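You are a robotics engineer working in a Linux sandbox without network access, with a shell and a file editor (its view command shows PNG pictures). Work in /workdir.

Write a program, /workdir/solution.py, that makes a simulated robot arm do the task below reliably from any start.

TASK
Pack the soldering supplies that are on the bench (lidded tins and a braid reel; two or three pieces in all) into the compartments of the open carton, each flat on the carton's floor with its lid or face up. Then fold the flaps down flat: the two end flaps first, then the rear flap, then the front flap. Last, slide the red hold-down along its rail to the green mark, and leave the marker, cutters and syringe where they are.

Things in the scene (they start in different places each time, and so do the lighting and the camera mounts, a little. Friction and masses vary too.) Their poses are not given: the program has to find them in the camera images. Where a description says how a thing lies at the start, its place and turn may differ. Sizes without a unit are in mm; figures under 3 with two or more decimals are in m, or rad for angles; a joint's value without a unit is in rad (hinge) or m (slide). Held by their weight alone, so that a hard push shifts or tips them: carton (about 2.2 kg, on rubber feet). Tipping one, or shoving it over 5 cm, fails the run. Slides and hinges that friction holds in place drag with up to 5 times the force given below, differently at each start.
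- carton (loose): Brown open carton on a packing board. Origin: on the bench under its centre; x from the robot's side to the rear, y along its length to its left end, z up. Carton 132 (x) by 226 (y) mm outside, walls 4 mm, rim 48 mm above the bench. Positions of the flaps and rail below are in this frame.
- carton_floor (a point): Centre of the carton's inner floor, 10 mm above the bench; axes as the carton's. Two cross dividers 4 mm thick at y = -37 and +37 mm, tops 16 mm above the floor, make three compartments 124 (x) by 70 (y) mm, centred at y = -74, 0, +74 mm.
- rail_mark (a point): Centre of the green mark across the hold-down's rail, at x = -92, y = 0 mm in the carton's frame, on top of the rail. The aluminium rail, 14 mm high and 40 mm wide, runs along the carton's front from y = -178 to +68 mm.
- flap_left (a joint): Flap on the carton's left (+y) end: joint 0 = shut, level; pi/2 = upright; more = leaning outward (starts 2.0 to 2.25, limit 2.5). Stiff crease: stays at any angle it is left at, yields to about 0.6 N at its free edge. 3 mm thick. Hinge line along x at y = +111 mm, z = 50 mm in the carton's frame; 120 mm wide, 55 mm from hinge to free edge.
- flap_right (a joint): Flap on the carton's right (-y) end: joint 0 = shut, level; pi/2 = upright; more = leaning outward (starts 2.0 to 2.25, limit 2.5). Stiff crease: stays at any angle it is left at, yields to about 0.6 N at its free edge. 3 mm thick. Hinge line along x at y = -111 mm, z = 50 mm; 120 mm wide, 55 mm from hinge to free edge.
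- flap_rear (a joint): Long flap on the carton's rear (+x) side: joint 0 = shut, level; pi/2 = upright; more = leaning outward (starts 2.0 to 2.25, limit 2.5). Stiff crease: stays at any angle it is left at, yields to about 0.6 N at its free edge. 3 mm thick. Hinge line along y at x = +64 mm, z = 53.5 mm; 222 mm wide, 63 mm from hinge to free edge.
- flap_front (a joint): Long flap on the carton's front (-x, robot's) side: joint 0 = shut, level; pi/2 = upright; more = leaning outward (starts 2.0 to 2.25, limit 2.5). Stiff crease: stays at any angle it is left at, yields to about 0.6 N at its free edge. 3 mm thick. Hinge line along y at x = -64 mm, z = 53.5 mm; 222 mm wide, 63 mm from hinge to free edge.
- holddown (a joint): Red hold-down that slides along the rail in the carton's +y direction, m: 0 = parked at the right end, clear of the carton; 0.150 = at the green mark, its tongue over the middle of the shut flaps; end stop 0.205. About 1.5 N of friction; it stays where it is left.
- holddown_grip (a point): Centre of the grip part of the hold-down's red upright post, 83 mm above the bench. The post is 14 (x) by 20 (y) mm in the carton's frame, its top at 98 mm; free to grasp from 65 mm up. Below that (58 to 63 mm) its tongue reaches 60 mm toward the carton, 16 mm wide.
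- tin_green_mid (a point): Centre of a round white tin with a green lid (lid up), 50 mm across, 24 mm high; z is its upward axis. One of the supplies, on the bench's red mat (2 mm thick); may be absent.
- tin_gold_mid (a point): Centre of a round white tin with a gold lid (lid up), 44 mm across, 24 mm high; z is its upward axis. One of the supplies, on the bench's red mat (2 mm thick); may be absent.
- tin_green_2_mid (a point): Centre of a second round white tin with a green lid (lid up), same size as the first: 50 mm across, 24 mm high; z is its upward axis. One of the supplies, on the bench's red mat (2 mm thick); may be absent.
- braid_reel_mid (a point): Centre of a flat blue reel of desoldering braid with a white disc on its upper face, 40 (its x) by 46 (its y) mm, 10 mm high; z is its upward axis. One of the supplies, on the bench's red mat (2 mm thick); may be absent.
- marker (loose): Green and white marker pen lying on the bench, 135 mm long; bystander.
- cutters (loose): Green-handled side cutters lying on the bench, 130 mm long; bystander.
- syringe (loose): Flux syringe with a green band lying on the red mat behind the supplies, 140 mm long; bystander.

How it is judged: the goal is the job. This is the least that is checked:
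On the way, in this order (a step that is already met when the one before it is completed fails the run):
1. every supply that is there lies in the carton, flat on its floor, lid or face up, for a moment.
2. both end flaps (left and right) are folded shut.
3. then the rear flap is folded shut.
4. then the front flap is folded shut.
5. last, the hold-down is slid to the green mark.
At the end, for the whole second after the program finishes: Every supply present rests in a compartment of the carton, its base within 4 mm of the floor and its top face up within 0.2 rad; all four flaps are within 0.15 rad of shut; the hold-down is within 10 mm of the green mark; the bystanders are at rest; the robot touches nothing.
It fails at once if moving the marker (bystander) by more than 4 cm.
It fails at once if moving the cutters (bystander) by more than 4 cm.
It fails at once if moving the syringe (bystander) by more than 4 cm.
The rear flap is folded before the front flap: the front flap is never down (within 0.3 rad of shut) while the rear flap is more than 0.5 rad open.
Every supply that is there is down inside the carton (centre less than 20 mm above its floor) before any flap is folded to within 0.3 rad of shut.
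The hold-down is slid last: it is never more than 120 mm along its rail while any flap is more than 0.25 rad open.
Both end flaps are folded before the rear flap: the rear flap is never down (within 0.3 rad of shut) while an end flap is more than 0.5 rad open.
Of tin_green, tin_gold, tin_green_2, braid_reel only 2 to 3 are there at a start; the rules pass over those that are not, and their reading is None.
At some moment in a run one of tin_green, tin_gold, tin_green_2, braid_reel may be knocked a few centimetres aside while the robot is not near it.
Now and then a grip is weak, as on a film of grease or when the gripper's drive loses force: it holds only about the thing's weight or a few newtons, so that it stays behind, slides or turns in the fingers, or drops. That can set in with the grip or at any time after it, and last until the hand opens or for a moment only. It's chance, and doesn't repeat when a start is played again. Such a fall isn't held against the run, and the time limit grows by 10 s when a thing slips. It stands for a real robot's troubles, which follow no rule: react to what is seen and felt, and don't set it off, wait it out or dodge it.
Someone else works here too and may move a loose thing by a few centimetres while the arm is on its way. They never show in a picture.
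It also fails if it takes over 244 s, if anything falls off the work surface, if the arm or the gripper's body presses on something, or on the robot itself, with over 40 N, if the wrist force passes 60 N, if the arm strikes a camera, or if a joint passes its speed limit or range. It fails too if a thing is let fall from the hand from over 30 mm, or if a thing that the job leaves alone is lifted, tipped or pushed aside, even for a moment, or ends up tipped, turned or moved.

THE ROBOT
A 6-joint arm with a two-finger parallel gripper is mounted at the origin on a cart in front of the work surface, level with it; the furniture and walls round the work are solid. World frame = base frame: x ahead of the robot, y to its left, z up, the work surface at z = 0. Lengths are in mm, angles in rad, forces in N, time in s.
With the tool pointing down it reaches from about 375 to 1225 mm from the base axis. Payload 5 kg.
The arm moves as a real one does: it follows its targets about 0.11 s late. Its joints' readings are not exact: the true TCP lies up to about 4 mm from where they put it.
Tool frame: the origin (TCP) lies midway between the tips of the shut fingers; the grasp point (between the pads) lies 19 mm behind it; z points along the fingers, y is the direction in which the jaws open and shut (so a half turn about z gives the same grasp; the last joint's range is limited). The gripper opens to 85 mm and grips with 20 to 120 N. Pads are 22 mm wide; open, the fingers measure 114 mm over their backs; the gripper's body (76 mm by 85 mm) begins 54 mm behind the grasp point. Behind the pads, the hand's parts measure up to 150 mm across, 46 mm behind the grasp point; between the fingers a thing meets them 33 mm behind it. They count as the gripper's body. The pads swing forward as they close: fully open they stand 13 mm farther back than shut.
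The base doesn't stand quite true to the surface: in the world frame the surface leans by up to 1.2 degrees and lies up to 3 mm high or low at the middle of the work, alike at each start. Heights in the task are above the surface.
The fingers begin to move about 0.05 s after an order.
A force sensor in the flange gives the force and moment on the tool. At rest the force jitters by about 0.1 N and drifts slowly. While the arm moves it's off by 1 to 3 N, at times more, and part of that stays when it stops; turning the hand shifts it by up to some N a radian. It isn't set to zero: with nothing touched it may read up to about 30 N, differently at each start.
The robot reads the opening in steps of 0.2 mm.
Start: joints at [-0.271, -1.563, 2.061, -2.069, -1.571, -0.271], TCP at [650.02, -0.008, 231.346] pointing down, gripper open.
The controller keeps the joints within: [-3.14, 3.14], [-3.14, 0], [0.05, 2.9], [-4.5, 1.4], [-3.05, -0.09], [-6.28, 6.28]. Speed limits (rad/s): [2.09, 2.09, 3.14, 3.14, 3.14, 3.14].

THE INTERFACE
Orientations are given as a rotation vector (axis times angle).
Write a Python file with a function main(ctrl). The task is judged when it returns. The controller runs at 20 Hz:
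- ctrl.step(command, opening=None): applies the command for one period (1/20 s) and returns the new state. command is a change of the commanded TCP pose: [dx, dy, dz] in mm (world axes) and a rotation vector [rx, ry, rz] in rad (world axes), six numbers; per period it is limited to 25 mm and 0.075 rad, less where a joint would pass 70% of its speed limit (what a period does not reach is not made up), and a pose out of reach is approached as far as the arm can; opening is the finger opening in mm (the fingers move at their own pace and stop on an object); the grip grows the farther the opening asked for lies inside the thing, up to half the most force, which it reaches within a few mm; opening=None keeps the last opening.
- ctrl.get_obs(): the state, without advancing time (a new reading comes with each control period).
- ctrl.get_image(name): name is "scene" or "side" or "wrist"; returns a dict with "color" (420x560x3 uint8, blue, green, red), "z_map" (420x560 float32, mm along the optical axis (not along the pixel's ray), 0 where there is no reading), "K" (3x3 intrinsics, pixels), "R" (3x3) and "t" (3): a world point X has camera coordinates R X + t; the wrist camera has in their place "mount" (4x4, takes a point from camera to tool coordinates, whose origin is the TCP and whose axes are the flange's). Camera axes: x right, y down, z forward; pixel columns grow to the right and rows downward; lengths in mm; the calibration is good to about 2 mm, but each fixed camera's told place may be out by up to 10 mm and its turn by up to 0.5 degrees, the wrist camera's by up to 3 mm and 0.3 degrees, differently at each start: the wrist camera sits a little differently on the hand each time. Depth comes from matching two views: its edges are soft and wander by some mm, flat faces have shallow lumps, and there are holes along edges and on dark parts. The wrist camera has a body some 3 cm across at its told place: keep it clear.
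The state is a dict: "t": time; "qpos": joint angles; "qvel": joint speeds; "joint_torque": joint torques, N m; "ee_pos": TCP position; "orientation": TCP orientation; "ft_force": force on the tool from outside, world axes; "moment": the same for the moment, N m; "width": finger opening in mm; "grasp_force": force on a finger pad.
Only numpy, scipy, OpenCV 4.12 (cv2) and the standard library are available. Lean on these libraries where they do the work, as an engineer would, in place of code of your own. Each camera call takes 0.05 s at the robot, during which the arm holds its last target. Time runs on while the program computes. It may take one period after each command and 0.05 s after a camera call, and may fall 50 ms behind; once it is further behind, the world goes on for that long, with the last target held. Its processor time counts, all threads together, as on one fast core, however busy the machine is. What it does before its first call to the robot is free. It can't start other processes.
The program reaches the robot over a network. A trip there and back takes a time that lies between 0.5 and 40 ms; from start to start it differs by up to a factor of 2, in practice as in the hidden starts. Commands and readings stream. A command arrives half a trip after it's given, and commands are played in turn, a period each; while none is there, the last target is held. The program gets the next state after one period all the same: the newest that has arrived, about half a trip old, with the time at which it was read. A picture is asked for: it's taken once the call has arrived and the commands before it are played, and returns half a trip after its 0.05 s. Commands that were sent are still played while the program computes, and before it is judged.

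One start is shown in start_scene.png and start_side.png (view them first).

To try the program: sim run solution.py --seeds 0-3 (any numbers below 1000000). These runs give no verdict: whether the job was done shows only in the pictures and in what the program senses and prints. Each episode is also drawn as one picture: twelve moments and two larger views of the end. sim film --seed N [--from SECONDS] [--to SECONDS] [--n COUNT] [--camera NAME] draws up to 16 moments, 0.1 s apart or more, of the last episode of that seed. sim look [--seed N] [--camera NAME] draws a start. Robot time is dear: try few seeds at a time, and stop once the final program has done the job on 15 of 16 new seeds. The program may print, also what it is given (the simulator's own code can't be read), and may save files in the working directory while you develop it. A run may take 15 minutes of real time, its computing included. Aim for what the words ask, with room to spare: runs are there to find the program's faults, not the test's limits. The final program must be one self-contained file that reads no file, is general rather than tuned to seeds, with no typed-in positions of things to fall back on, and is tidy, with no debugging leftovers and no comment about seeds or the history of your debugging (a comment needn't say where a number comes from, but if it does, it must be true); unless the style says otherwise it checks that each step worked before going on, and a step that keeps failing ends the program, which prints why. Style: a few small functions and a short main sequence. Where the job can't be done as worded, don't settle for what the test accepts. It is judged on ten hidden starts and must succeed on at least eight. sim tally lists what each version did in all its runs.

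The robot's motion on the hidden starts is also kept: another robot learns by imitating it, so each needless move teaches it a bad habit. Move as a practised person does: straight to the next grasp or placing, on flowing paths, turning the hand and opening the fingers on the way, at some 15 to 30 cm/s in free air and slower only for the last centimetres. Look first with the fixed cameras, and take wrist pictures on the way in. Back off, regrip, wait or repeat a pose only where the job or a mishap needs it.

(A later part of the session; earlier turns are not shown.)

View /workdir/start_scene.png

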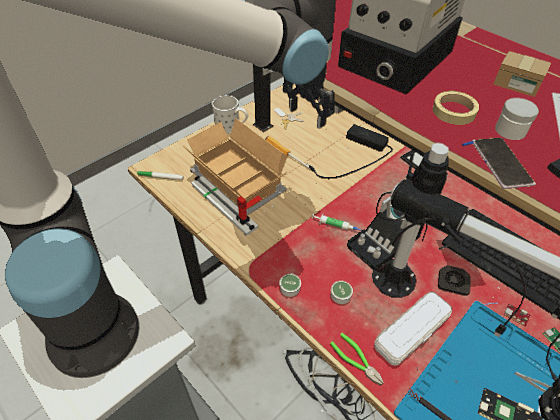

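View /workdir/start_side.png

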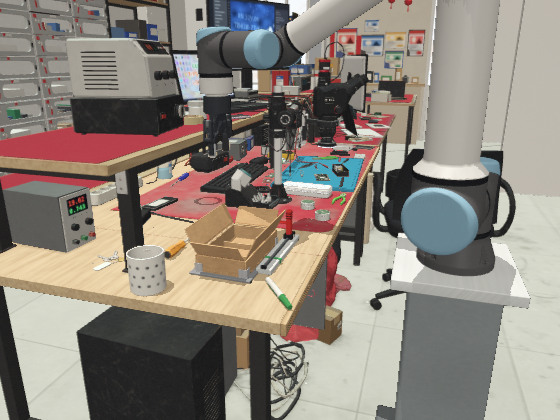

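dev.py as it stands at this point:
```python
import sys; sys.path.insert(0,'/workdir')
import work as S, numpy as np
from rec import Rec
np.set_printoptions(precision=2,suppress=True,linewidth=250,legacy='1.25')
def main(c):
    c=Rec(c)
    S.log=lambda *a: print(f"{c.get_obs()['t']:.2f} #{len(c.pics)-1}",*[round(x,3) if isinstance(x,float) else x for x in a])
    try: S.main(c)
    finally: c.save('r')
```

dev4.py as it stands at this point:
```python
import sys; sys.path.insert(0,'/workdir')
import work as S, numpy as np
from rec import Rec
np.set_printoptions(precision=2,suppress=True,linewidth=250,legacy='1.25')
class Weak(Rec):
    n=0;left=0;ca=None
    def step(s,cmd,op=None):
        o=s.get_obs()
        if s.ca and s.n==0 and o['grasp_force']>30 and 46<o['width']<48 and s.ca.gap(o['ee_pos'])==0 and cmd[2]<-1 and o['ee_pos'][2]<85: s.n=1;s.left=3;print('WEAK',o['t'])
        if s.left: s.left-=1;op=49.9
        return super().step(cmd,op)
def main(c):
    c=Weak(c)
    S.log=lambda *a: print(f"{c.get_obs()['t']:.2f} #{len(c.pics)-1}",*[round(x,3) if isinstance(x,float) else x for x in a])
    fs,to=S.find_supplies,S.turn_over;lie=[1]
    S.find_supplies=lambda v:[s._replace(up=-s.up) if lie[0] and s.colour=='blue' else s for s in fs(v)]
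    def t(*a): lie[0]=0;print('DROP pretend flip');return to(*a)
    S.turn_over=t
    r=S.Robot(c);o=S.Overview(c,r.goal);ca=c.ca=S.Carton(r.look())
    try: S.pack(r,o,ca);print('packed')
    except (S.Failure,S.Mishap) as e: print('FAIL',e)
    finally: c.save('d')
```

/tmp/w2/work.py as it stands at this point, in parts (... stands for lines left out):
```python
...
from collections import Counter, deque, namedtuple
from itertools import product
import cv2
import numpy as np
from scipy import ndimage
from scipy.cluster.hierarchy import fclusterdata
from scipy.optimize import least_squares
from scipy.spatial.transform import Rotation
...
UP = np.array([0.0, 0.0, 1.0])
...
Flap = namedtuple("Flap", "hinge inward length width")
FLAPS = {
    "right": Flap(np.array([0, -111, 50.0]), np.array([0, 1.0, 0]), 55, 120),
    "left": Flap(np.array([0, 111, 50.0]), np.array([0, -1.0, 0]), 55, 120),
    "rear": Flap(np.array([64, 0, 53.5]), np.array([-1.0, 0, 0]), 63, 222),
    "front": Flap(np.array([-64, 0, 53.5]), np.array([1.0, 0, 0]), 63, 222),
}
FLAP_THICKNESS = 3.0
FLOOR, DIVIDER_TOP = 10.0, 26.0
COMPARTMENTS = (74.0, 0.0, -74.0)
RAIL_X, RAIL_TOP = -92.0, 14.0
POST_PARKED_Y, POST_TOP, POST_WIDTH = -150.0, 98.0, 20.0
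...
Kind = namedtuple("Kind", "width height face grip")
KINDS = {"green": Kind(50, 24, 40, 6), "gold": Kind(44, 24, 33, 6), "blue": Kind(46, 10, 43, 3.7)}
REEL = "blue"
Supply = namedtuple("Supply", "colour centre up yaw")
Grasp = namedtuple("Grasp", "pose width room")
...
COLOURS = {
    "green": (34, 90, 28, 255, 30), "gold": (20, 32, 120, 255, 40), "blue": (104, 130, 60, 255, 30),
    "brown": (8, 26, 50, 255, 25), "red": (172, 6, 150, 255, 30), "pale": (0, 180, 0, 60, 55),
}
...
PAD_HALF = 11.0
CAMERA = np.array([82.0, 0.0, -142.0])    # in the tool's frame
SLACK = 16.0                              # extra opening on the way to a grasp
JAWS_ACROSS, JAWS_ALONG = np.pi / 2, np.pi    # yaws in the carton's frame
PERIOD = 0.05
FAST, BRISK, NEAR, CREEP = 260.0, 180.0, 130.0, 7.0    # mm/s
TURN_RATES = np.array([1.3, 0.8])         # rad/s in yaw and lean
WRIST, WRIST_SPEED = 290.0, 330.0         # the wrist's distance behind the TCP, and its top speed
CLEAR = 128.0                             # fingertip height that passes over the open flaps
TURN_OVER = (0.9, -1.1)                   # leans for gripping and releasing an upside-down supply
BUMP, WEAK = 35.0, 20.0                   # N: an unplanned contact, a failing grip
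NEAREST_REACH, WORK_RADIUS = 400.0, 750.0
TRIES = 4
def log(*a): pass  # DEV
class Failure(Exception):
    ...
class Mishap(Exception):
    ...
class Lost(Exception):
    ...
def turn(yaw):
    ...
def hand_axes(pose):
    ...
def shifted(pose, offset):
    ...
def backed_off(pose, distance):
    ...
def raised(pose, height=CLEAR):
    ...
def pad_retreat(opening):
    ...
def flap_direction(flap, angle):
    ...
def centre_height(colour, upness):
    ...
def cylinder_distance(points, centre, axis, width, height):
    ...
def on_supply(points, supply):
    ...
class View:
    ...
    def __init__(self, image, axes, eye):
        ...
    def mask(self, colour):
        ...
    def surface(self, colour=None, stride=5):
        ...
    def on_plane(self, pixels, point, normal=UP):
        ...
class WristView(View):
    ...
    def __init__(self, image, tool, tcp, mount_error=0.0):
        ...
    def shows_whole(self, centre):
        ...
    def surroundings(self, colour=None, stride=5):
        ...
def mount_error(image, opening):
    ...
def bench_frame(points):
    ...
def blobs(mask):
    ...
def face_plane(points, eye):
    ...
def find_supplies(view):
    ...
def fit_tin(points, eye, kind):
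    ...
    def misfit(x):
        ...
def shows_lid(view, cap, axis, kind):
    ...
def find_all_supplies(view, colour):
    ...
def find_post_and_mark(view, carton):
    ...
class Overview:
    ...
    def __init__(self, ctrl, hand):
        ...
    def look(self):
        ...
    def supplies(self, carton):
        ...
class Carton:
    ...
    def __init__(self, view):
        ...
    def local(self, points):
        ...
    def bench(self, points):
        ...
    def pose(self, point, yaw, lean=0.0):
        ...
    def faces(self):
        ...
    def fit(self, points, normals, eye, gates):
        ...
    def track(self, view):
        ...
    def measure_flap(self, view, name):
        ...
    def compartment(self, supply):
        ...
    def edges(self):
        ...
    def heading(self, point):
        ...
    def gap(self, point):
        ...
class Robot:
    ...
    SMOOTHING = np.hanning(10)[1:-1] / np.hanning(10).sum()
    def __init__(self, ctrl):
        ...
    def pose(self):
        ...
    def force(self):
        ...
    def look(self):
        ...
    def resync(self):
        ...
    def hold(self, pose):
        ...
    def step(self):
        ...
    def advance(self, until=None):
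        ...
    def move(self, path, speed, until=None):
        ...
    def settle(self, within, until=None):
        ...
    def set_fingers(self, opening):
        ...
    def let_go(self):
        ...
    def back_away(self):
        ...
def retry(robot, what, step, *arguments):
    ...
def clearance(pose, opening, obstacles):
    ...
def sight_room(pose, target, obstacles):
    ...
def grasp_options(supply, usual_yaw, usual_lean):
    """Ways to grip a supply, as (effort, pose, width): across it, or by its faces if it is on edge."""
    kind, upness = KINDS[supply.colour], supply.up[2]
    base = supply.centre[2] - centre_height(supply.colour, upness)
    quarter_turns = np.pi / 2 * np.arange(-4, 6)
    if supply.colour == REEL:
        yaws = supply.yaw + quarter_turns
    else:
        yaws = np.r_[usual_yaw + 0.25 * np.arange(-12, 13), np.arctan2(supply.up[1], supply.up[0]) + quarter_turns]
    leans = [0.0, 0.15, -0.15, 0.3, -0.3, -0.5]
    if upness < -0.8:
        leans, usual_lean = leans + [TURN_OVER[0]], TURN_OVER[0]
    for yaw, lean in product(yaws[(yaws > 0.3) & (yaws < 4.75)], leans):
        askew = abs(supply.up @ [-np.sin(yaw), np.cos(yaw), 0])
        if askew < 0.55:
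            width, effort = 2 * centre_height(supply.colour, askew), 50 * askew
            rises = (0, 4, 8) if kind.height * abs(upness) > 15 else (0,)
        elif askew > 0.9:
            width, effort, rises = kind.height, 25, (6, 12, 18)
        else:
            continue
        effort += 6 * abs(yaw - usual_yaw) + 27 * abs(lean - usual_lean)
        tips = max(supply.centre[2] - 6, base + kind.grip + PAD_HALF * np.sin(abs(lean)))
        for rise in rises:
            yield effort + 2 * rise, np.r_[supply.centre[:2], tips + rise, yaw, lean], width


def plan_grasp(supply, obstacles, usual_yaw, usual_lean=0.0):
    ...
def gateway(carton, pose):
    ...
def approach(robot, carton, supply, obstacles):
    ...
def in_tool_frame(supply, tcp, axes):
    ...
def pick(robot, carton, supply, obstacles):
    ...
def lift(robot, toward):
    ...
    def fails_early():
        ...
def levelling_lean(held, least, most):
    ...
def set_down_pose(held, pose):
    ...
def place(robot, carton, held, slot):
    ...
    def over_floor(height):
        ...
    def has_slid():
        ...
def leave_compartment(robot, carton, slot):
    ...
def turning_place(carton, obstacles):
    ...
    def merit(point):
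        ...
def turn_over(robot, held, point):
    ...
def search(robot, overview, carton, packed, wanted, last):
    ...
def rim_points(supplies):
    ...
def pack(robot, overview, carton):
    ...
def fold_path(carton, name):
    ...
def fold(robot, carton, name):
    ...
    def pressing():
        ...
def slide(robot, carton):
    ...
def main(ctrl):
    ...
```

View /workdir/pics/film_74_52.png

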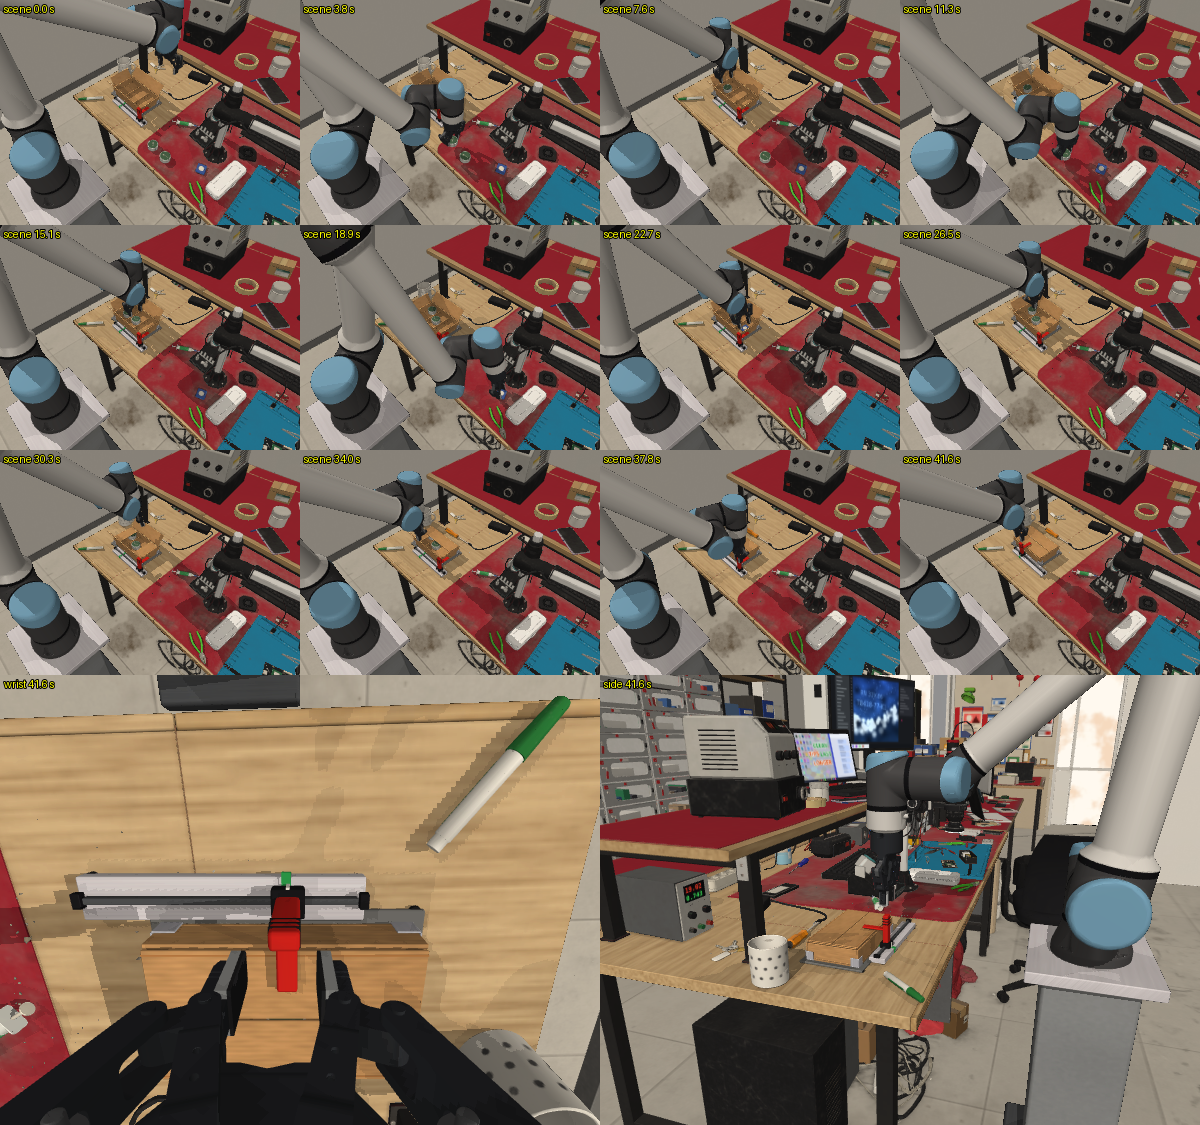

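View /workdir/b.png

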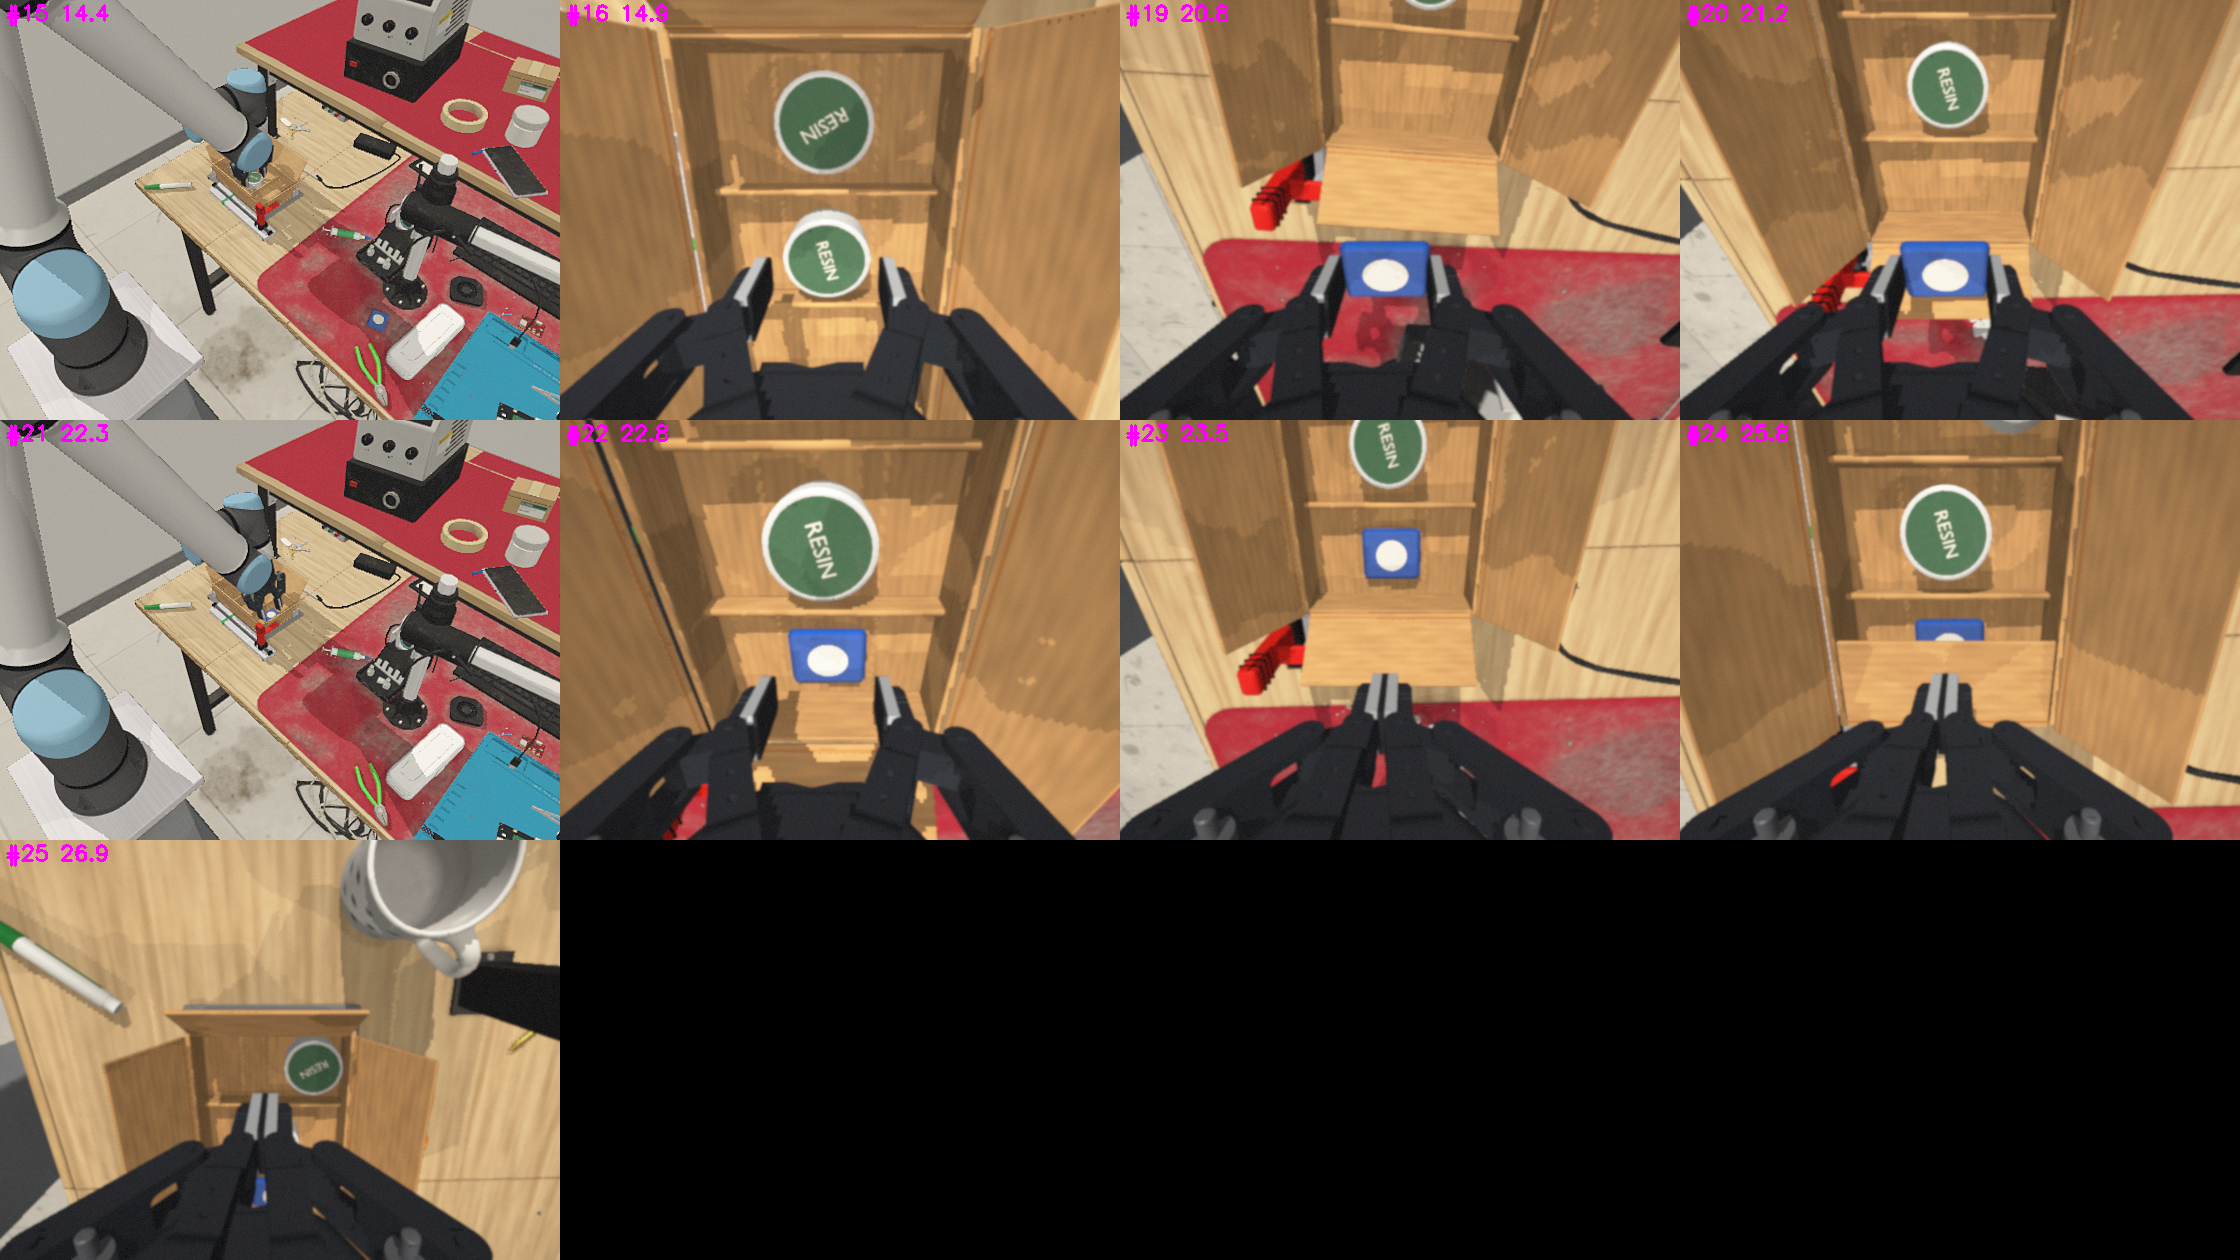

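```bash
cd /workdir && python - <<'E'
import cv2,numpy as np
t=[cv2.resize(cv2.imread(f'pics/film_69_{s}.png')[:225,:300],None,fx=1.5,fy=1.5) for s in (42,43,47,48,49,50)]
cv2.imwrite('b.png',np.vstack([np.hstack(t[:3]),np.hstack(t[3:])]))
E
```

View /workdir/b.png

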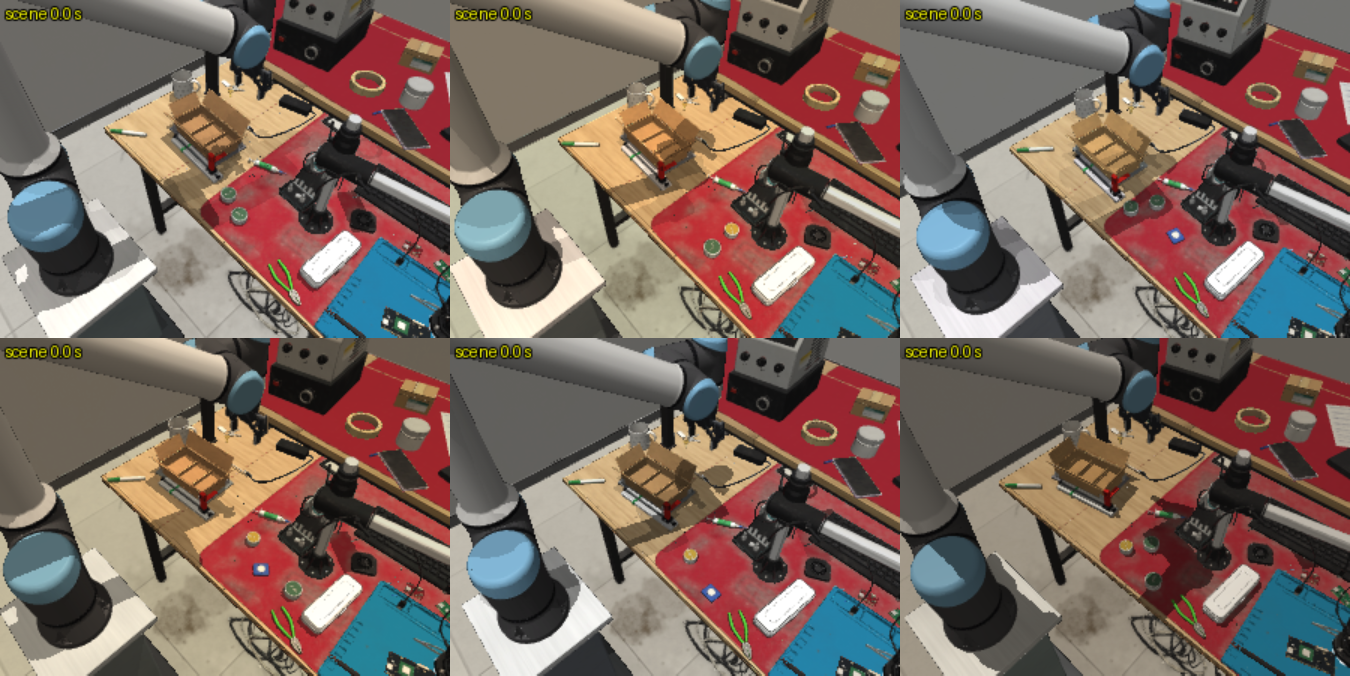

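```bash
cd /workdir && sim run dev.py --seeds 50 > o.txt; grep -v -E ' (place|down|fold|angle) ' o.txt | sed "s/Supply(colour=//g; s/array//g; s/  */ /g"| cut -c1-200; sed -i 's/op=49.9$/op=49.78/' dev4.py; sim run dev4.py --seeds 46,49 > o.txt;  sed "s/Supply(colour=//g; s/array//g; s/yaw=[-0-9.e]*//g; s/  */ /g" o.txt | grep -v ' tin fit '| cut -c1-220
```

```text
seed 50: ran (42.18 s)
 peaks (forces smoothed over 0.04 s; joint_speed as a share of its limit): {'wrist_N': 22.67, 'joint_speed': 0.47}
 printed:
 2.12 #5 pick 'gold', centre=([ 427.69, -147.59, 14.05]), up=([ 0., -0., 1.]), yaw=0.94521672410003) Grasp(pose=([ 427.69, -147.59, 5.98, 1.72, 0. ]), width=44.03026882315507, room=13.883368342670696)
 2.53 #6 pick 'gold', centre=([ 428.31, -147.1 , 13.48]), up=([0. , 0.01, 1. ]), yaw=0.9494746526298758) Grasp(pose=([ 428.31, -147.1 , 5.41, 1.72, 0. ]), width=44.06858426383462, room=14.404666004173
 3.63 #6 grip 41.514 59.166 [-0.81 0.81 11.17]
 7.77 #10 left [(([-0.43, 73.08, 22.2 ]), ([-0., 0., 1.]))] [578.9 172.56 -0.32]
 9.69 #11 pick 'green', centre=([ 488.05, -200.85, 12.99]), up=([ 0. , -0.01, 1. ]), yaw=0.14678185453442577) Grasp(pose=([ 488.05, -200.85, 3.95, 1.72, 0. ]), width=50.03066589285059, room=7.60387157
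 10.16 #12 pick 'green', centre=([ 488.81, -198.02, 13.35]), up=([0., 0., 1.]), yaw=0.14602526711349106) Grasp(pose=([ 488.81, -198.02, 4.3 , 1.72, 0. ]), width=50.111353550298006, room=36.86229504764
 11.21 #12 grip 47.73 60.21 [-0.82 0.19 8.86]
 15.14 #16 left [(([-0.58, -1.28, 22.15]), ([0., 0., 1.])), (([-0.28, 74.04, 22.12]), ([0.01, 0. , 1. ]))] [578.83 171.51 -0.45]
 17.21 #17 pick 'green', centre=([ 391.7 , -287.33, 14. ]), up=([ 0.01, -0.01, 1. ]), yaw=0.13943510854852187) Grasp(pose=([ 391.7 , -287.33, 4.95, 1.71, 0. ]), width=50.09167972751592, room=10.370400
 17.63 #18 pick 'green', centre=([ 392.12, -286.41, 13.58]), up=([0.01, 0. , 1. ]), yaw=0.1382356457606854) Grasp(pose=([ 392.12, -286.41, 4.5 , 1.71, 0. ]), width=50.26479768355085, room=58.975537275
 18.68 #18 grip 47.73 60.036 [-0.11 0.73 10.04]
 22.82 #22 left [(([ -0.61, -74.99, 22.19]), ([ 0., -0., 1.])), (([-0.47, -0.83, 22.12]), ([0., 0., 1.]))] [579.07 171.46 0.89]
 25.38 #23 pressed -0.582 [-2.4 0.28 5.13]
 28.93 #25 pressed -1.105 [-2.71 -1.91 8.91]
 33.12 #27 pressed -0.892 [-2.65 -0.34 6.34]
 36.41 #29 pressed -0.881 [-5.48 -0.64 12.77]
 37.50 #31 rail [ -93.5 -149.28 97.62] [-98.18 -3.76 14. ]
 39.92 #32 rail [-93.58 -3.09 96.99] [-111.33 -1.61 14. ] 8.426
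 done
 saved data/r_435353873911.pkl
seed 50 drawn, picture: /workdir/pics/film_75_50.png
1 run
seed 46: ran (70.73 s, 0.08 s of it while the program computed)
 peaks (forces smoothed over 0.04 s; joint_speed as a share of its limit): {'wrist_N': 11.25, 'joint_speed': 0.48}
 printed:
 5.53 #5 pick 'blue', centre=([ 458.24, -319.83, 2.38]), up=([-0., -0., -1.]), ) Grasp(pose=([ 459.57, -318.53, 8.23, 3.91, 0.9 ]), width=46.0, room=19.18600160618991) [ 414.63 -361.6 120.74]
 5.96 #6 pick 'blue', centre=([ 458.24, -319.83, 2.38]), up=([-0., -0., -1.]), ) Grasp(pose=([ 457.43, -320.62, 4.28, 3.91, -0.5 ]), width=46.0, room=3.004831247527392) [ 418.13 -358.9 58.15]
 8.13 #7 pick 'blue', centre=([ 457.6 , -323.02, 6.71]), up=([-0.01, -0.01, -1. ]), ) Grasp(pose=([ 458.93, -321.72, 12.18, 3.91, 0.9 ]), width=46.038353874901524, room=3.2174475087145495) [ 482.58 -296.38 68.63]
 10.37 #8 pick 'blue', centre=([ 457.6 , -323.02, 6.71]), up=([-0.01, -0.01, -1. ]), ) Grasp(pose=([ 458.93, -321.72, 12.18, 3.91, 0.9 ]), width=46.038353874901524, room=3.94315582377698) [ 418.39 -361.43 57.24]
 11.47 #8 grip 36.186 59.162 [-1.48 0.82 8.98]
 DROP pretend flip
 11.87 #8 turn 'blue', centre=([ 5.43, -0. , 1.94]), up=([0.79, 0. , 0.61]), ) -1.1 1.126 [ 415. -215.75 24.95 1.57 -1.1 ]
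 an upset supply has been set down for a new grip; looking again
 19.32 #10 search {} ['green', centre=([ 624.14, -149.16, 13.29]), up=([ 0.01, -0. , 1. ]), ), 'blue', centre=([ 417.09, -218.53, 6.47]), up=([-0., -0., -1.]), )]
 20.34 #11 pick 'blue', centre=([ 417.48, -216.29, 6.09]), up=([-0.01, -0.02, -1. ]), ) Grasp(pose=([ 417.49, -216.99, 5.21, 1.59, 0.3 ]), width=46.068389308888506, room=36.870870370971794) [ 416.84 -203.05 126.05]
 20.77 #12 pick 'blue', centre=([ 417.9 , -215.38, 5.5 ]), up=([-0.01, -0.03, -1. ]), ) Grasp(pose=([ 417.92, -216.08, 4.53, 1.6 , 0.3 ]), width=46.062713663649006, room=37.030801697492606) [ 417.17 -197.1 78.96]
 21.82 #12 grip 37.962 59.21 [-0.59 0.87 8.82]
 DROP pretend flip
 22.23 #12 turn 'blue', centre=([ 0.38, 0. , -1.13]), up=([ 0.27, -0. , 0.96]), ) 0.0 1.769 [ 415. -211.94 15.87 1.57 0. ]
 an upset supply has been set down for a new grip; looking again
 25.27 #14 search {} ['green', centre=([ 621.97, -150.48, 13.02]), up=([ 0.01, -0.01, 1. ]), ), 'blue', centre=([ 414.03, -213.3 , 6.39]), up=([ 0. , -0.01, -1. ]), )]
 25.80 #15 pick 'blue', centre=([ 413.84, -212.39, 6.34]), up=([-0.01, -0.02, -1. ]), ) Grasp(pose=([ 413.85, -213.1 , 5.5 , 1.59, 0.3 ]), width=46.102068455671656, room=34.85663094052093) [ 414.72 -203.39 112.06]
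 26.23 #16 pick 'blue', centre=([ 414.37, -211.31, 5.43]), up=([-0.02, -0.02, -1. ]), ) Grasp(pose=([ 414.4 , -212.01, 4.46, 1.61, 0.3 ]), width=46.152390525516864, room=33.67995927659096) [ 413.78 -192.83 76.58]
 27.33 #16 grip 37.962 59.258 [-1.05 1.17 9.26]
 DROP pretend flip
 27.73 #16 turn 'blue', centre=([ 0.39, -0. , -1.14]), up=([ 0.27, -0. , 0.96]), ) 0.0 1.765 [ 415. -211.94 15.96 1.57 0. ]
 an upset supply has been set down for a new grip; looking again
 30.78 #18 search {} ['green', centre=([ 621.97, -150.57, 12.97]), up=([0.01, 0. , 1. ]), ), 'blue', centre=([ 414.04, -213.73, 6.35]), up=([-0. , -0.01, -1. ]), )]
 31.31 #19 pick 'blue', centre=([ 414.09, -212.98, 6.34]), up=([ 0. , -0.02, -1. ]), ) Grasp(pose=([ 414.12, -213.68, 5.59, 1.62, 0.3 ]), width=46.001855619412304, room=35.8668772053608) [ 414.82 -203.55 112.08]
 31.74 #20 pick 'blue', centre=([ 413.93, -211.67, 5.45]), up=([-0.01, -0.04, -1. ]), ) Grasp(pose=([ 413.95, -212.38, 4.25, 1.61, 0.3 ]), width=46.11585060140286, room=34.05499339758434) [ 413.99 -193.31 76.64]
 32.84 #20 grip 37.962 59.307 [-0.49 1.18 9.01]
 DROP pretend flip
 33.24 #20 turn 'blue', centre=([ 0.32, 0. , -1.35]), up=([ 0.26, -0. , 0.97]), ) 0.0 1.778 [ 415. -211.87 15.47 1.57 0. ]
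 an upset supply has been set down for a new grip; looking again
 36.29 #22 search {} ['green', centre=([ 622.06, -150.44, 12.88]), up=([ 0.01, -0.01, 1. ]), ), 'blue', centre=([ 413.59, -213.64, 6.42]), up=([ 0. , -0.01, -1. ]), )]
 36.82 #23 pick 'blue', centre=([ 413.84, -212.45, 6.37]), up=([-0. , -0.02, -1. ]), ) Grasp(pose=([ 413.85, -213.15, 5.64, 1.59, 0.3 ]), width=46.05172309086006, room=34.90970799044425) [ 414.63 -203.47 112.1 ]
 37.25 #24 pick 'blue', centre=([ 414.35, -211.14, 5.53]), up=([-0. , -0.03, -1. ]), ) Grasp(pose=([ 414.36, -211.84, 4.6 , 1.58, 0.3 ]), width=46.02650663758022, room=33.16358367948013) [ 413.64 -193.07 76.7 ]
 38.35 #24 grip 37.962 59.214 [-0.66 0.85 9.55]
 DROP pretend flip
 38.75 #24 turn 'blue', centre=([ 0.4 , -0. , -1.09]), up=([ 0.27, -0. , 0.96]), ) 0.0 1.768 [ 415. -211.95 15.94 1.57 0. ]
 an upset supply has been set down for a new grip; looking again
 41.80 #26 search {} ['green', centre=([ 621.9 , -150.53, 13.04]), up=([ 0.01, -0. , 1. ]), ), 'blue', centre=([ 413.96, -214.2 , 6.37]), up=([ 0. , -0.01, -1. ]), )]
 42.33 #27 pick 'blue', centre=([ 413.79, -212.84, 6.34]), up=([ 0. , -0.02, -1. ]), ) Grasp(pose=([ 413.81, -213.53, 5.6 , 1.59, 0.3 ]), width=46.00118896818, room=35.3069423981753) [ 414.69 -203.74 112.08]
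 42.76 #28 pick 'blue', centre=([ 414.17, -211.82, 5.48]), up=([-0.02, -0.03, -1. ]), ) Grasp(pose=([ 414.2 , -212.52, 4.45, 1.61, 0.3 ]), width=46.170825838872815, room=34.27282129304887) [ 413.72 -193.57 76.62]
 43.86 #28 grip 37.962 59.248 [-0.81 1.23 9.39]
 DROP pretend flip
 44.26 #28 turn 'blue', centre=([ 0.37, -0. , -1.2 ]), up=([ 0.27, -0. , 0.96]), ) 0.0 1.766 [ 415. -211.92 15.87 1.57 0. ]
 an upset supply has been set down for a new grip; looking again
 47.31 #30 search {} ['green', centre=([ 621.94, -150.5 , 13. ]), up=([ 0.01, -0. , 1. ]), ), 'blue', centre=([ 413.96, -214.14, 6.38]), up=([-0.01, -0.01, -1. ]), )]
 47.83 #31 pick 'blue', centre=([ 413.79, -212.81, 6.32]), up=([ 0. , -0.02, -1. ]), ) Grasp(pose=([ 413.8 , -213.51, 5.59, 1.59, 0.3 ]), width=46.00087517020145, room=35.27678837964344) [ 414.69 -203.7 112.09]
 48.27 #32 pick 'blue', centre=([ 414.25, -211.75, 5.43]), up=([-0. , -0.02, -1. ]), ) Grasp(pose=([ 414.28, -212.45, 4.57, 1.61, 0.3 ]), width=46.04388920060919, room=34.240783958036936) [ 413.72 -193.52 76.64]
 49.37 #32 grip 37.962 59.209 [-0.85 1.14 9.22]
 DROP pretend flip
 49.77 #32 turn 'blue', centre=([ 0.42, -0. , -1.03]), up=([ 0.27, -0. , 0.96]), ) 0.0 1.765 [ 415. -211.97 16.07 1.57 0. ]
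 an upset supply has been set down for a new grip; looking again
 52.82 #34 search {} ['green', centre=([ 621.92, -150.52, 13. ]), up=([ 0.01, -0.01, 1. ]), ), 'blue', centre=([ 413.69, -213.71, 6.33]), up=([ 0. , -0.01, -1. ]), )]
 53.34 #35 pick 'blue', centre=([ 413.33, -212.61, 6.39]), up=([-0.01, -0.03, -1. ]), ) Grasp(pose=([ 413.36, -213.32, 5.45, 1.61, 0.3 ]), width=46.086490044625016, room=35.57723723685548) [ 414.03 -203.59 112.05]
 53.77 #36 pick 'blue', centre=([ 413.8 , -211.59, 5.47]), up=([-0.01, -0.03, -1. ]), ) Grasp(pose=([ 413.85, -212.29, 4.48, 1.64, 0.3 ]), width=46.106608062785654, room=34.905862142840455) [ 412.27 -193.21 76.53]
 54.88 #36 grip 37.962 59.242 [-0.93 0.67 9.76]
 DROP pretend flip
 55.27 #36 turn 'blue', centre=([ 0.38, -0. , -1.16]), up=([ 0.27, -0. , 0.96]), ) 0.0 1.769 [ 415. -211.93 15.86 1.57 0. ]
 an upset supply has been set down for a new grip; looking again
 58.33 #38 search {} ['green', centre=([ 621.96, -150.54, 12.99]), up=([0.01, 0. , 1. ]), ), 'blue', centre=([ 414.06, -213.7 , 6.4 ]), up=([-0. , -0.01, -1. ]), )]
 58.85 #39 pick 'blue', centre=([ 414. , -212.46, 6.39]), up=([ 0. , -0.02, -1. ]), ) Grasp(pose=([ 414.01, -213.16, 5.67, 1.59, 0.3 ]), width=46.01528686849743, room=34.89408090033655) [ 414.83 -203.53 112.1 ]
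 59.28 #40 pick 'blue', centre=([ 414.53, -210.79, 5.51]), up=([-0.01, -0.02, -1. ]), ) Grasp(pose=([ 414.52, -211.49, 4.63, 1.57, 0.3 ]), width=46.116227254893616, room=32.77872620722549) [ 414.06 -193.13 76.69]
 60.38 #40 grip 37.962 59.186 [-0.8 1.36 9.96]
 DROP pretend flip
 60.78 #40 turn 'blue', centre=([ 0.41, 0. , -1.05]), up=([ 0.28, -0. , 0.96]), ) 0.0 1.763 [ 415. -211.96 16.08 1.57 0. ]
 an upset supply has been set down for a new grip; looking again
 63.83 #42 search {} ['green', centre=([ 621.98, -150.51, 12.92]), up=([ 0.01, -0.01, 1. ]), ), 'blue', centre=([ 414. , -213.38, 6.37]), up=([-0. , -0.02, -1. ]), )]
 64.36 #43 pick 'blue', centre=([ 413.87, -212.43, 6.34]), up=([ 0. , -0.02, -1. ]), ) Grasp(pose=([ 413.89, -213.13, 5.53, 1.59, 0.3 ]), width=46.024128376020585, room=34.89026556791784) [ 414.71 -203.43 112.01]
 64.79 #44 pick 'blue', centre=([ 414.36, -211.42, 5.41]), up=([-0.02, -0.02, -1. ]), ) Grasp(pose=([ 414.39, -212.13, 4.44, 1.6 , 0.3 ]), width=46.16838827682957, room=33.776872981216535) [ 413.77 -192.89 76.48]
 65.89 #44 grip 37.962 59.254 [-0.89 0.81 8.94]
 DROP pretend flip
 66.29 #44 turn 'blue', centre=([ 0.39, -0. , -1.13]), up=([ 0.28, -0. , 0.96]), ) 0.0 1.763 [ 415. -211.94 16.01 1.57 0. ]
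 an upset supply has been set down for a new grip; looking again
 69.34 #46 search {} ['green', centre=([ 621.98, -150.5 , 12.99]), up=([ 0.01, -0. , 1. ]), ), 'blue', centre=([ 413.99, -213.69, 6.36]), up=([-0.01, -0.02, -1. ]), )]
 FAIL packing keeps failing
 saved data/d_563071251291.pkl
seed 49: ran (22.07 s)
 peaks (forces smoothed over 0.04 s; joint_speed as a share of its limit): {'wrist_N': 14.62, 'joint_speed': 0.42}; upsets: ['carton was moved 26 mm at 10.8 s']
 printed:
 2.42 #5 pick 'blue', centre=([ 397.36, -303.1 , 6.07]), up=([ 0.01, -0. , -1. ]), ) Grasp(pose=([ 397.33, -303.8 , 5.48, 1.53, 0.3 ]), width=46.10950423235559, room=68.83444329658607) [ 421.43 -204.7 110.28]
 2.91 #6 pick 'blue', centre=([ 397.8 , -302.83, 5.14]), up=([-0.01, -0.02, -1. ]), ) Grasp(pose=([ 397.76, -303.53, 4.23, 1.52, 0.3 ]), width=46.08816864233288, room=67.65979641641901) [ 397.1 -273.37 70.78]
 4.01 #6 grip 37.962 59.176 [-0.89 1.98 9.43]
 DROP pretend flip
 4.41 #6 turn 'blue', centre=([ 0.4 , 0. , -1.08]), up=([ 0.27, -0. , 0.96]), ) 0.0 1.766 [ 435. -226.39 15.99 1.57 0. ]
 an upset supply has been set down for a new grip; looking again
 7.66 #8 search {} ['gold', centre=([ 437.15, -175.77, 13.87]), up=([ 0.01, -0. , 1. ]), ), 'blue', centre=([ 434.35, -225.56, 5.55]), up=([-0., 0., 1.]), )]
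 7.99 #9 pick 'gold', centre=([ 436.97, -174.21, 13.17]), up=([ 0.01, -0.01, 1. ]), ) Grasp(pose=([ 436.97, -174.21, 5.09, 1.66, 0. ]), width=44.11637517684378, room=13.232907371352661) [ 435.44 -219.99 123.31]
 8.47 #10 pick 'gold', centre=([ 437.59, -175.53, 14.18]), up=([0.01, 0. , 1. ]), ) Grasp(pose=([ 437.59, -175.53, 6.1 , 1.66, 0. ]), width=44.1803234875385, room=12.060176567168874) [ 437.02 -176.65 77.11]
 9.52 #10 grip 41.736 59.058 [-1.98 1.59 11.44]
 11.29 #11 place [569.5 157.63 0.49] 0.085 [2.14 2.13 2.1 2.18] (2211, 1758, 1869) [-0.21 -0.08 -7.64] [-0. 0. -1.] 25.38 [535.13 68.79 131.23]
 11.97 #12 place [569.15 157.98 -0.68] 0.086 [2.14 2.16 2.11 2.17] (2523, 2180, 2180) [-0.54 -0.1 -7.63] [ 0. 0. -1.] 0.766 [569.53 157.11 109.74]
 12.82 #12 down [ 0.14 -0.03 -0.15]
 13.57 #14 left [(([-0.43, -1.31, 22.4 ]), ([-0., -0., 1.]))] [569.31 158.89 1.11]
 15.36 #15 pick 'blue', centre=([ 433.35, -228.71, 5.2 ]), up=([0. , 0.01, 1. ]), ) Grasp(pose=([ 433.35, -228.71, 1.41, 1.6 , 0. ]), width=46.00456821888648, room=64.95602447980374) [ 455.07 -153.07 108.47]
 15.78 #16 pick 'blue', centre=([ 434.82, -225.56, 5.79]), up=([0. , 0.01, 1. ]), ) Grasp(pose=([ 434.82, -225.56, 1.89, 1.61, 0. ]), width=46.01704671156243, room=66.17696687928694) [ 434.5 -213.07 73.71]
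 16.83 #16 grip 38.184 59.278 [-1.35 1.61 10.76]
 18.56 #17 place [569.48 157.96 0.33] 0.084 [2.15 2.16 2.1 2.18] (1906, 1545, 1545) [-0.16 0.16 -3.42] [ 0. -0. -1.] 0.81 [543.43 20.83 129.59]
 19.03 #18 place [568.92 157.46 0.46] 0.085 [2.14 2.16 2.11 2.17] (2712, 2223, 2223) [-0.44 0.22 -3.42] [ 0.01 0. -1. ] 0.572 [575.12 83.28 108.6 ]
 19.88 #18 down [-0.44 -0.54 0.06]
 20.64 #20 left [(([-0.65, -0.14, 22.29]), ([ 0., -0., 1.])), (([ -0.57, -75.02, 14.02]), ([-0. , 0.01, 1. ]))] [569.18 158.07 2.42]
 packed
 saved data/d_488039855245.pkl
seed 46 drawn, picture: /workdir/pics/film_77_46.png
seed 49 drawn, picture: /workdir/pics/film_77_49.png
2 run
```

```bash
cd /workdir && python - <<'E'
s=open('work.py').read()
def rep(a,b):
    global s
    assert s.count(a)==1,a
    s=s.replace(a,b)
rep('''        effort += 6 * abs(yaw - usual_yaw) + 27 * abs(lean - usual_lean)
''','''        effort += 6 * abs(yaw - usual_yaw) + 27 * abs(lean - usual_lean)
        if supply.colour == REEL and upness < -0.8 and lean != TURN_OVER[0]:
            effort += 60    # the reel cannot be turned in stages, standing on its edge in between
''')
open('work.py','w').write(s)
E
sim run dev4.py --seeds 42,46 > o.txt;  sed "s/Supply(colour=//g; s/array//g; s/yaw=[-0-9.e]*//g; s/  */ /g" o.txt | grep -v ' tin fit '| cut -c1-220 | head -70
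```

```text
seed 42: ran (15.13 s)
 peaks (forces smoothed over 0.04 s; joint_speed as a share of its limit): {'wrist_N': 13.56, 'joint_speed': 0.51}
 printed:
 1.78 #5 pick 'green', centre=([ 453.65, -124.91, 13.89]), up=([ 0., -0., 1.]), ) Grasp(pose=([ 453.65, -124.91, 4.84, 1.51, 0. ]), width=50.09470843329934, room=29.445390753208905) [ 482.36 -103.85 136.07]
 2.22 #6 pick 'green', centre=([ 453.03, -124.76, 12.95]), up=([ 0.01, -0. , 1. ]), ) Grasp(pose=([ 453.03, -124.76, 3.89, 1.51, 0. ]), width=50.152356013652394, room=16.08794393138533) [ 457.19 -124.71 79.28]
 3.32 #6 grip 47.73 59.89 [-1.15 1.12 10.9 ]
 4.95 #7 place [580.81 117.81 0.65] -0.056 [2.24 2.22 2.2 2.19] (2352, 2040, 2040) [-0.42 -0.54 -9.01] [-0.01 0. -1. ] 3.357 [547.3 52.67 130.42]
 5.43 #8 place [580.07 116.16 -0.71] -0.057 [2.24 2.23 2.2 2.19] (2593, 2231, 2230) [-0.44 -0.33 -8.98] [-0.01 0.01 -1. ] 1.876 [580.01 114.62 108.63]
 WEAK 5.6333
 the supply slipped out of the fingers; looking again
 6.98 #10 search {0.0: 1} ['green', centre=([ 428.14, -203.49, 15.29]), up=([0., 0., 1.]), )]
 8.46 #11 pick 'green', centre=([ 423.83, -202.81, 13.86]), up=([ 0., -0., 1.]), ) Grasp(pose=([ 423.83, -202.81, 4.81, 1.51, 0. ]), width=50.097047486916786, room=15.904613525146825) [ 457.4 -142.87 116.56]
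 8.94 #12 pick 'green', centre=([ 423.38, -203.47, 12.81]), up=([ 0.01, -0.01, 1. ]), ) Grasp(pose=([ 423.38, -203.47, 3.75, 1.51, 0. ]), width=50.157302354054494, room=90.87989263040107) [ 427.47 -202. 76.18]
 10.04 #12 grip 47.73 59.939 [-0.35 0.99 10.37]
 11.62 #13 place [580.79 117.86 0.47] -0.058 [2.26 2.23 2.2 2.19] (1849, 1539, 1539) [-0.19 -0.53 -9.35] [-0.01 -0. -1. ] 2.209 [536.13 -15.68 129.48]
 12.11 #14 place [579.74 116.63 -0.89] -0.058 [2.26 2.23 2.2 2.19] (2627, 2144, 2144) [-0.2 -0.36 -9.38] [-0.01 0. -1. ] 1.713 [575.59 41.42 107.72]
 12.96 #14 down [-0.01 -0.03 0.18]
 13.71 #16 left [(([ -0.16, -73.3 , 21.81]), ([ 0., -0., 1.])), (([12.33, -4.04, 22.02]), ([ 0.01, -0. , 1. ]))] [579.79 116.32 0.37]
 packed
 saved data/d_618894347349.pkl
seed 46: ran (58.16 s)
 peaks (forces smoothed over 0.04 s; joint_speed as a share of its limit): {'wrist_N': 13.73, 'joint_speed': 0.49}
 printed:
 5.53 #5 pick 'blue', centre=([ 458.24, -319.83, 2.38]), up=([-0., -0., -1.]), ) Grasp(pose=([ 459.57, -318.53, 8.23, 3.91, 0.9 ]), width=46.0, room=19.18600160618991) [ 414.63 -361.6 120.74]
 5.96 #6 pick 'blue', centre=([ 458.24, -319.83, 2.38]), up=([-0., -0., -1.]), ) Grasp(pose=([ 459.57, -318.53, 8.23, 3.91, 0.9 ]), width=46.0, room=-5.687407757980759) [ 418.13 -358.9 58.15]
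 7.66 #6 grip 37.74 59.111 [-2.36 0.28 11.3 ]
 DROP pretend flip
 8.11 #6 turn 'blue', centre=([5.73, 0. , 2.18]), up=([ 0.78, -0. , 0.62]), ) -1.1 1.142 [ 415. -216.1 24.88 1.57 -1.1 ]
 an upset supply has been set down for a new grip; looking again
 15.56 #8 search {} ['green', centre=([ 624.11, -149.05, 13.26]), up=([ 0.02, -0. , 1. ]), ), 'blue', centre=([ 415.27, -226.63, 6.52]), up=([ 0. , 0.01, -1. ]), )]
 19.23 #9 pick 'blue', centre=([ 415.27, -226.63, 6.52]), up=([ 0. , 0.01, -1. ]), ) Grasp(pose=([ 415.27, -224.78, 12.15, 4.71, 0.9 ]), width=46.01538222765148, room=48.03518980410671) [ 415.48 -291.02 121.12]
 19.66 #10 pick 'blue', centre=([ 415.27, -226.63, 6.52]), up=([ 0. , 0.01, -1. ]), ) Grasp(pose=([ 415.27, -224.78, 12.15, 4.71, 0.9 ]), width=46.01538222765148, room=4.798026854128203) [ 415.3 -282.59 62.06]
 20.76 #10 grip 36.63 59.141 [-1.83 -0.56 9.62]
 DROP pretend flip
 21.16 #10 turn 'blue', centre=([5.57, 0. , 2.05]), up=([ 0.78, -0. , 0.63]), ) -1.1 1.151 [ 415. -215.9 25.01 1.57 -1.1 ]
 the supply slipped out of the fingers; looking again
 22.86 #12 search {} ['green', centre=([ 624.48, -152.32, 12.82]), up=([0.03, 0.02, 1. ]), ), 'blue', centre=([ 410.77, -254.35, 6.04]), up=([-0.01, 0.02, -1. ]), )]
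 25.38 #13 pick 'blue', centre=([ 409.29, -247.56, 6.06]), up=([-0.01, -0.01, -1. ]), ) Grasp(pose=([ 409.4 , -248.25, 5.44, 1.73, 0.3 ]), width=46.07159331104732, room=57.65124110703934) [ 407.5 -231.67 126.33]
 25.81 #14 pick 'blue', centre=([ 409.98, -247.03, 6.53]), up=([ 0. , -0.03, -1. ]), ) Grasp(pose=([ 410.09, -247.72, 5.62, 1.72, 0.3 ]), width=46.005822764711525, room=57.165594229086736) [ 407.33 -231.91 79.71]
 26.86 #14 grip 37.74 59.015 [-1.43 1.26 9.21]
 DROP pretend flip
 27.26 #14 turn 'blue', centre=([ 0.4 , -0. , -1.08]), up=([ 0.27, -0. , 0.96]), ) 0.0 1.768 [ 415. -211.95 15.96 1.57 0. ]
 an upset supply has been set down for a new grip; looking again
 30.41 #16 search {} ['green', centre=([ 621.96, -150.51, 13. ]), up=([ 0.01, -0.01, 1. ]), ), 'blue', centre=([ 414. , -212.81, 6.39]), up=([-0.01, -0.01, -1. ]), )]
 33.88 #17 pick 'blue', centre=([ 414. , -212.81, 6.39]), up=([-0.01, -0.01, -1. ]), ) Grasp(pose=([ 414. , -210.95, 11.96, 4.71, 0.9 ]), width=46.04991078291264, room=45.07730334228728) [ 414.14 -276.64 121.13]
 34.31 #18 pick 'blue', centre=([ 414. , -212.81, 6.39]), up=([-0.01, -0.01, -1. ]), ) Grasp(pose=([ 414. , -210.95, 11.96, 4.71, 0.9 ]), width=46.04991078291264, room=3.6304861499203582) [ 413.95 -268.77 61.9 ]
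 35.41 #18 grip 36.63 59.147 [-1.66 -0.67 9.4 ]
 DROP pretend flip
 35.81 #18 turn 'blue', centre=([5.52, 0. , 2.01]), up=([0.79, 0. , 0.61]), ) -1.1 1.131 [ 415. -215.85 24.93 1.57 -1.1 ]
 an upset supply has been set down for a new grip; looking again
 43.56 #20 search {} ['green', centre=([ 624.12, -149.26, 13.28]), up=([ 0.02, -0. , 1. ]), ), 'blue', centre=([ 417.51, -220.44, 6.74]), up=([ 0.01, -0. , 1. ]), )]
 44.88 #21 pick 'green', centre=([ 625.5 , -150.5 , 13.29]), up=([-0.01, 0. , 1. ]), ) Grasp(pose=([ 625.5 , -150.5 , 4.24, 1.66, 0. ]), width=50.11856632796537, room=32.95884338533257) [ 595.03 -125.11 124.69]
 45.31 #22 pick 'green', centre=([ 625.39, -149.39, 13.92]), up=([ 0.01, -0. , 1. ]), ) Grasp(pose=([ 625.39, -149.39, 4.83, 1.66, 0. ]), width=50.31197989831197, room=33.12228103688108) [ 623.4 -146.93 80.8 ]
 46.36 #22 grip 47.73 60.63 [-0.8 0.3 7.9]
 48.03 #23 place [508.95 118.35 1.02] 0.085 [2.08 2.01 2.06 2.12] (2236, 1875, 1875) [-0.74 -0.45 -8.2 ] [-0.01 0. -1. ] 0.976 [537.77 54.55 130.35]
 48.52 #24 place [509.38 119.01 -0.39] 0.086 [2.08 2.01 2.05 2.13] (2509, 2153, 2152) [-0.73 -0.46 -8.24] [-0. 0.01 -1. ] 0.786 [510.61 117.21 108.9 ]
 WEAK 48.7167
 the supply slipped out of the fingers; looking again
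 50.07 #26 search {0.0: 1} ['blue', centre=([ 420.23, -219.74, 1.76]), up=([0., 0., 1.]), )]
 51.54 #27 pick 'blue', centre=([ 417.96, -220.65, 6.61]), up=([-0. , 0.01, 1. ]), ) Grasp(pose=([ 417.96, -220.65, 2.67, 1.57, 0. ]), width=46.00453959577568, room=49.43921992375685) [ 437.24 -156.78 113.21]
 51.98 #28 pick 'blue', centre=([ 417.8 , -220.46, 5.77]), up=([0.01, 0.01, 1. ]), ) Grasp(pose=([ 417.8 , -220.46, 1.83, 1.57, 0. ]), width=46.057346663852954, room=48.61447980986196) [ 420.65 -216.81 73.98]
 53.08 #28 grip 38.184 59.422 [-0.28 0.75 9.98]
 54.65 #29 place [509.06 118.79 0.85] 0.083 [2.07 2.01 2.05 2.13] (1772, 1523, 1523) [-0.9 -0.21 -4.02] [ 0. 0.01 -1. ] 0.78 [488.8 -19.25 128.47]
 55.12 #30 place [509.07 118.63 0.81] 0.086 [2.07 2.01 2.06 2.13] (2621, 2179, 2179) [-0.63 -0.27 -4.04] [ 0.01 0. -1. ] 0.491 [515.22 43.83 107.52]
 55.98 #30 down [-0.4 -0.05 0.32]
 56.73 #32 left [(([-3.54, -6.53, 22.22]), ([ 0.01, -0. , 1. ])), (([ -0.44, -73.28, 13.76]), ([0.01, 0.01, 1. ]))] [509.47 118.51 2.39]
 packed
 saved data/d_707737659425.pkl
seed 42 drawn, picture: /workdir/pics/film_79_42.png
seed 46 drawn, picture: /workdir/pics/film_79_46.png
```

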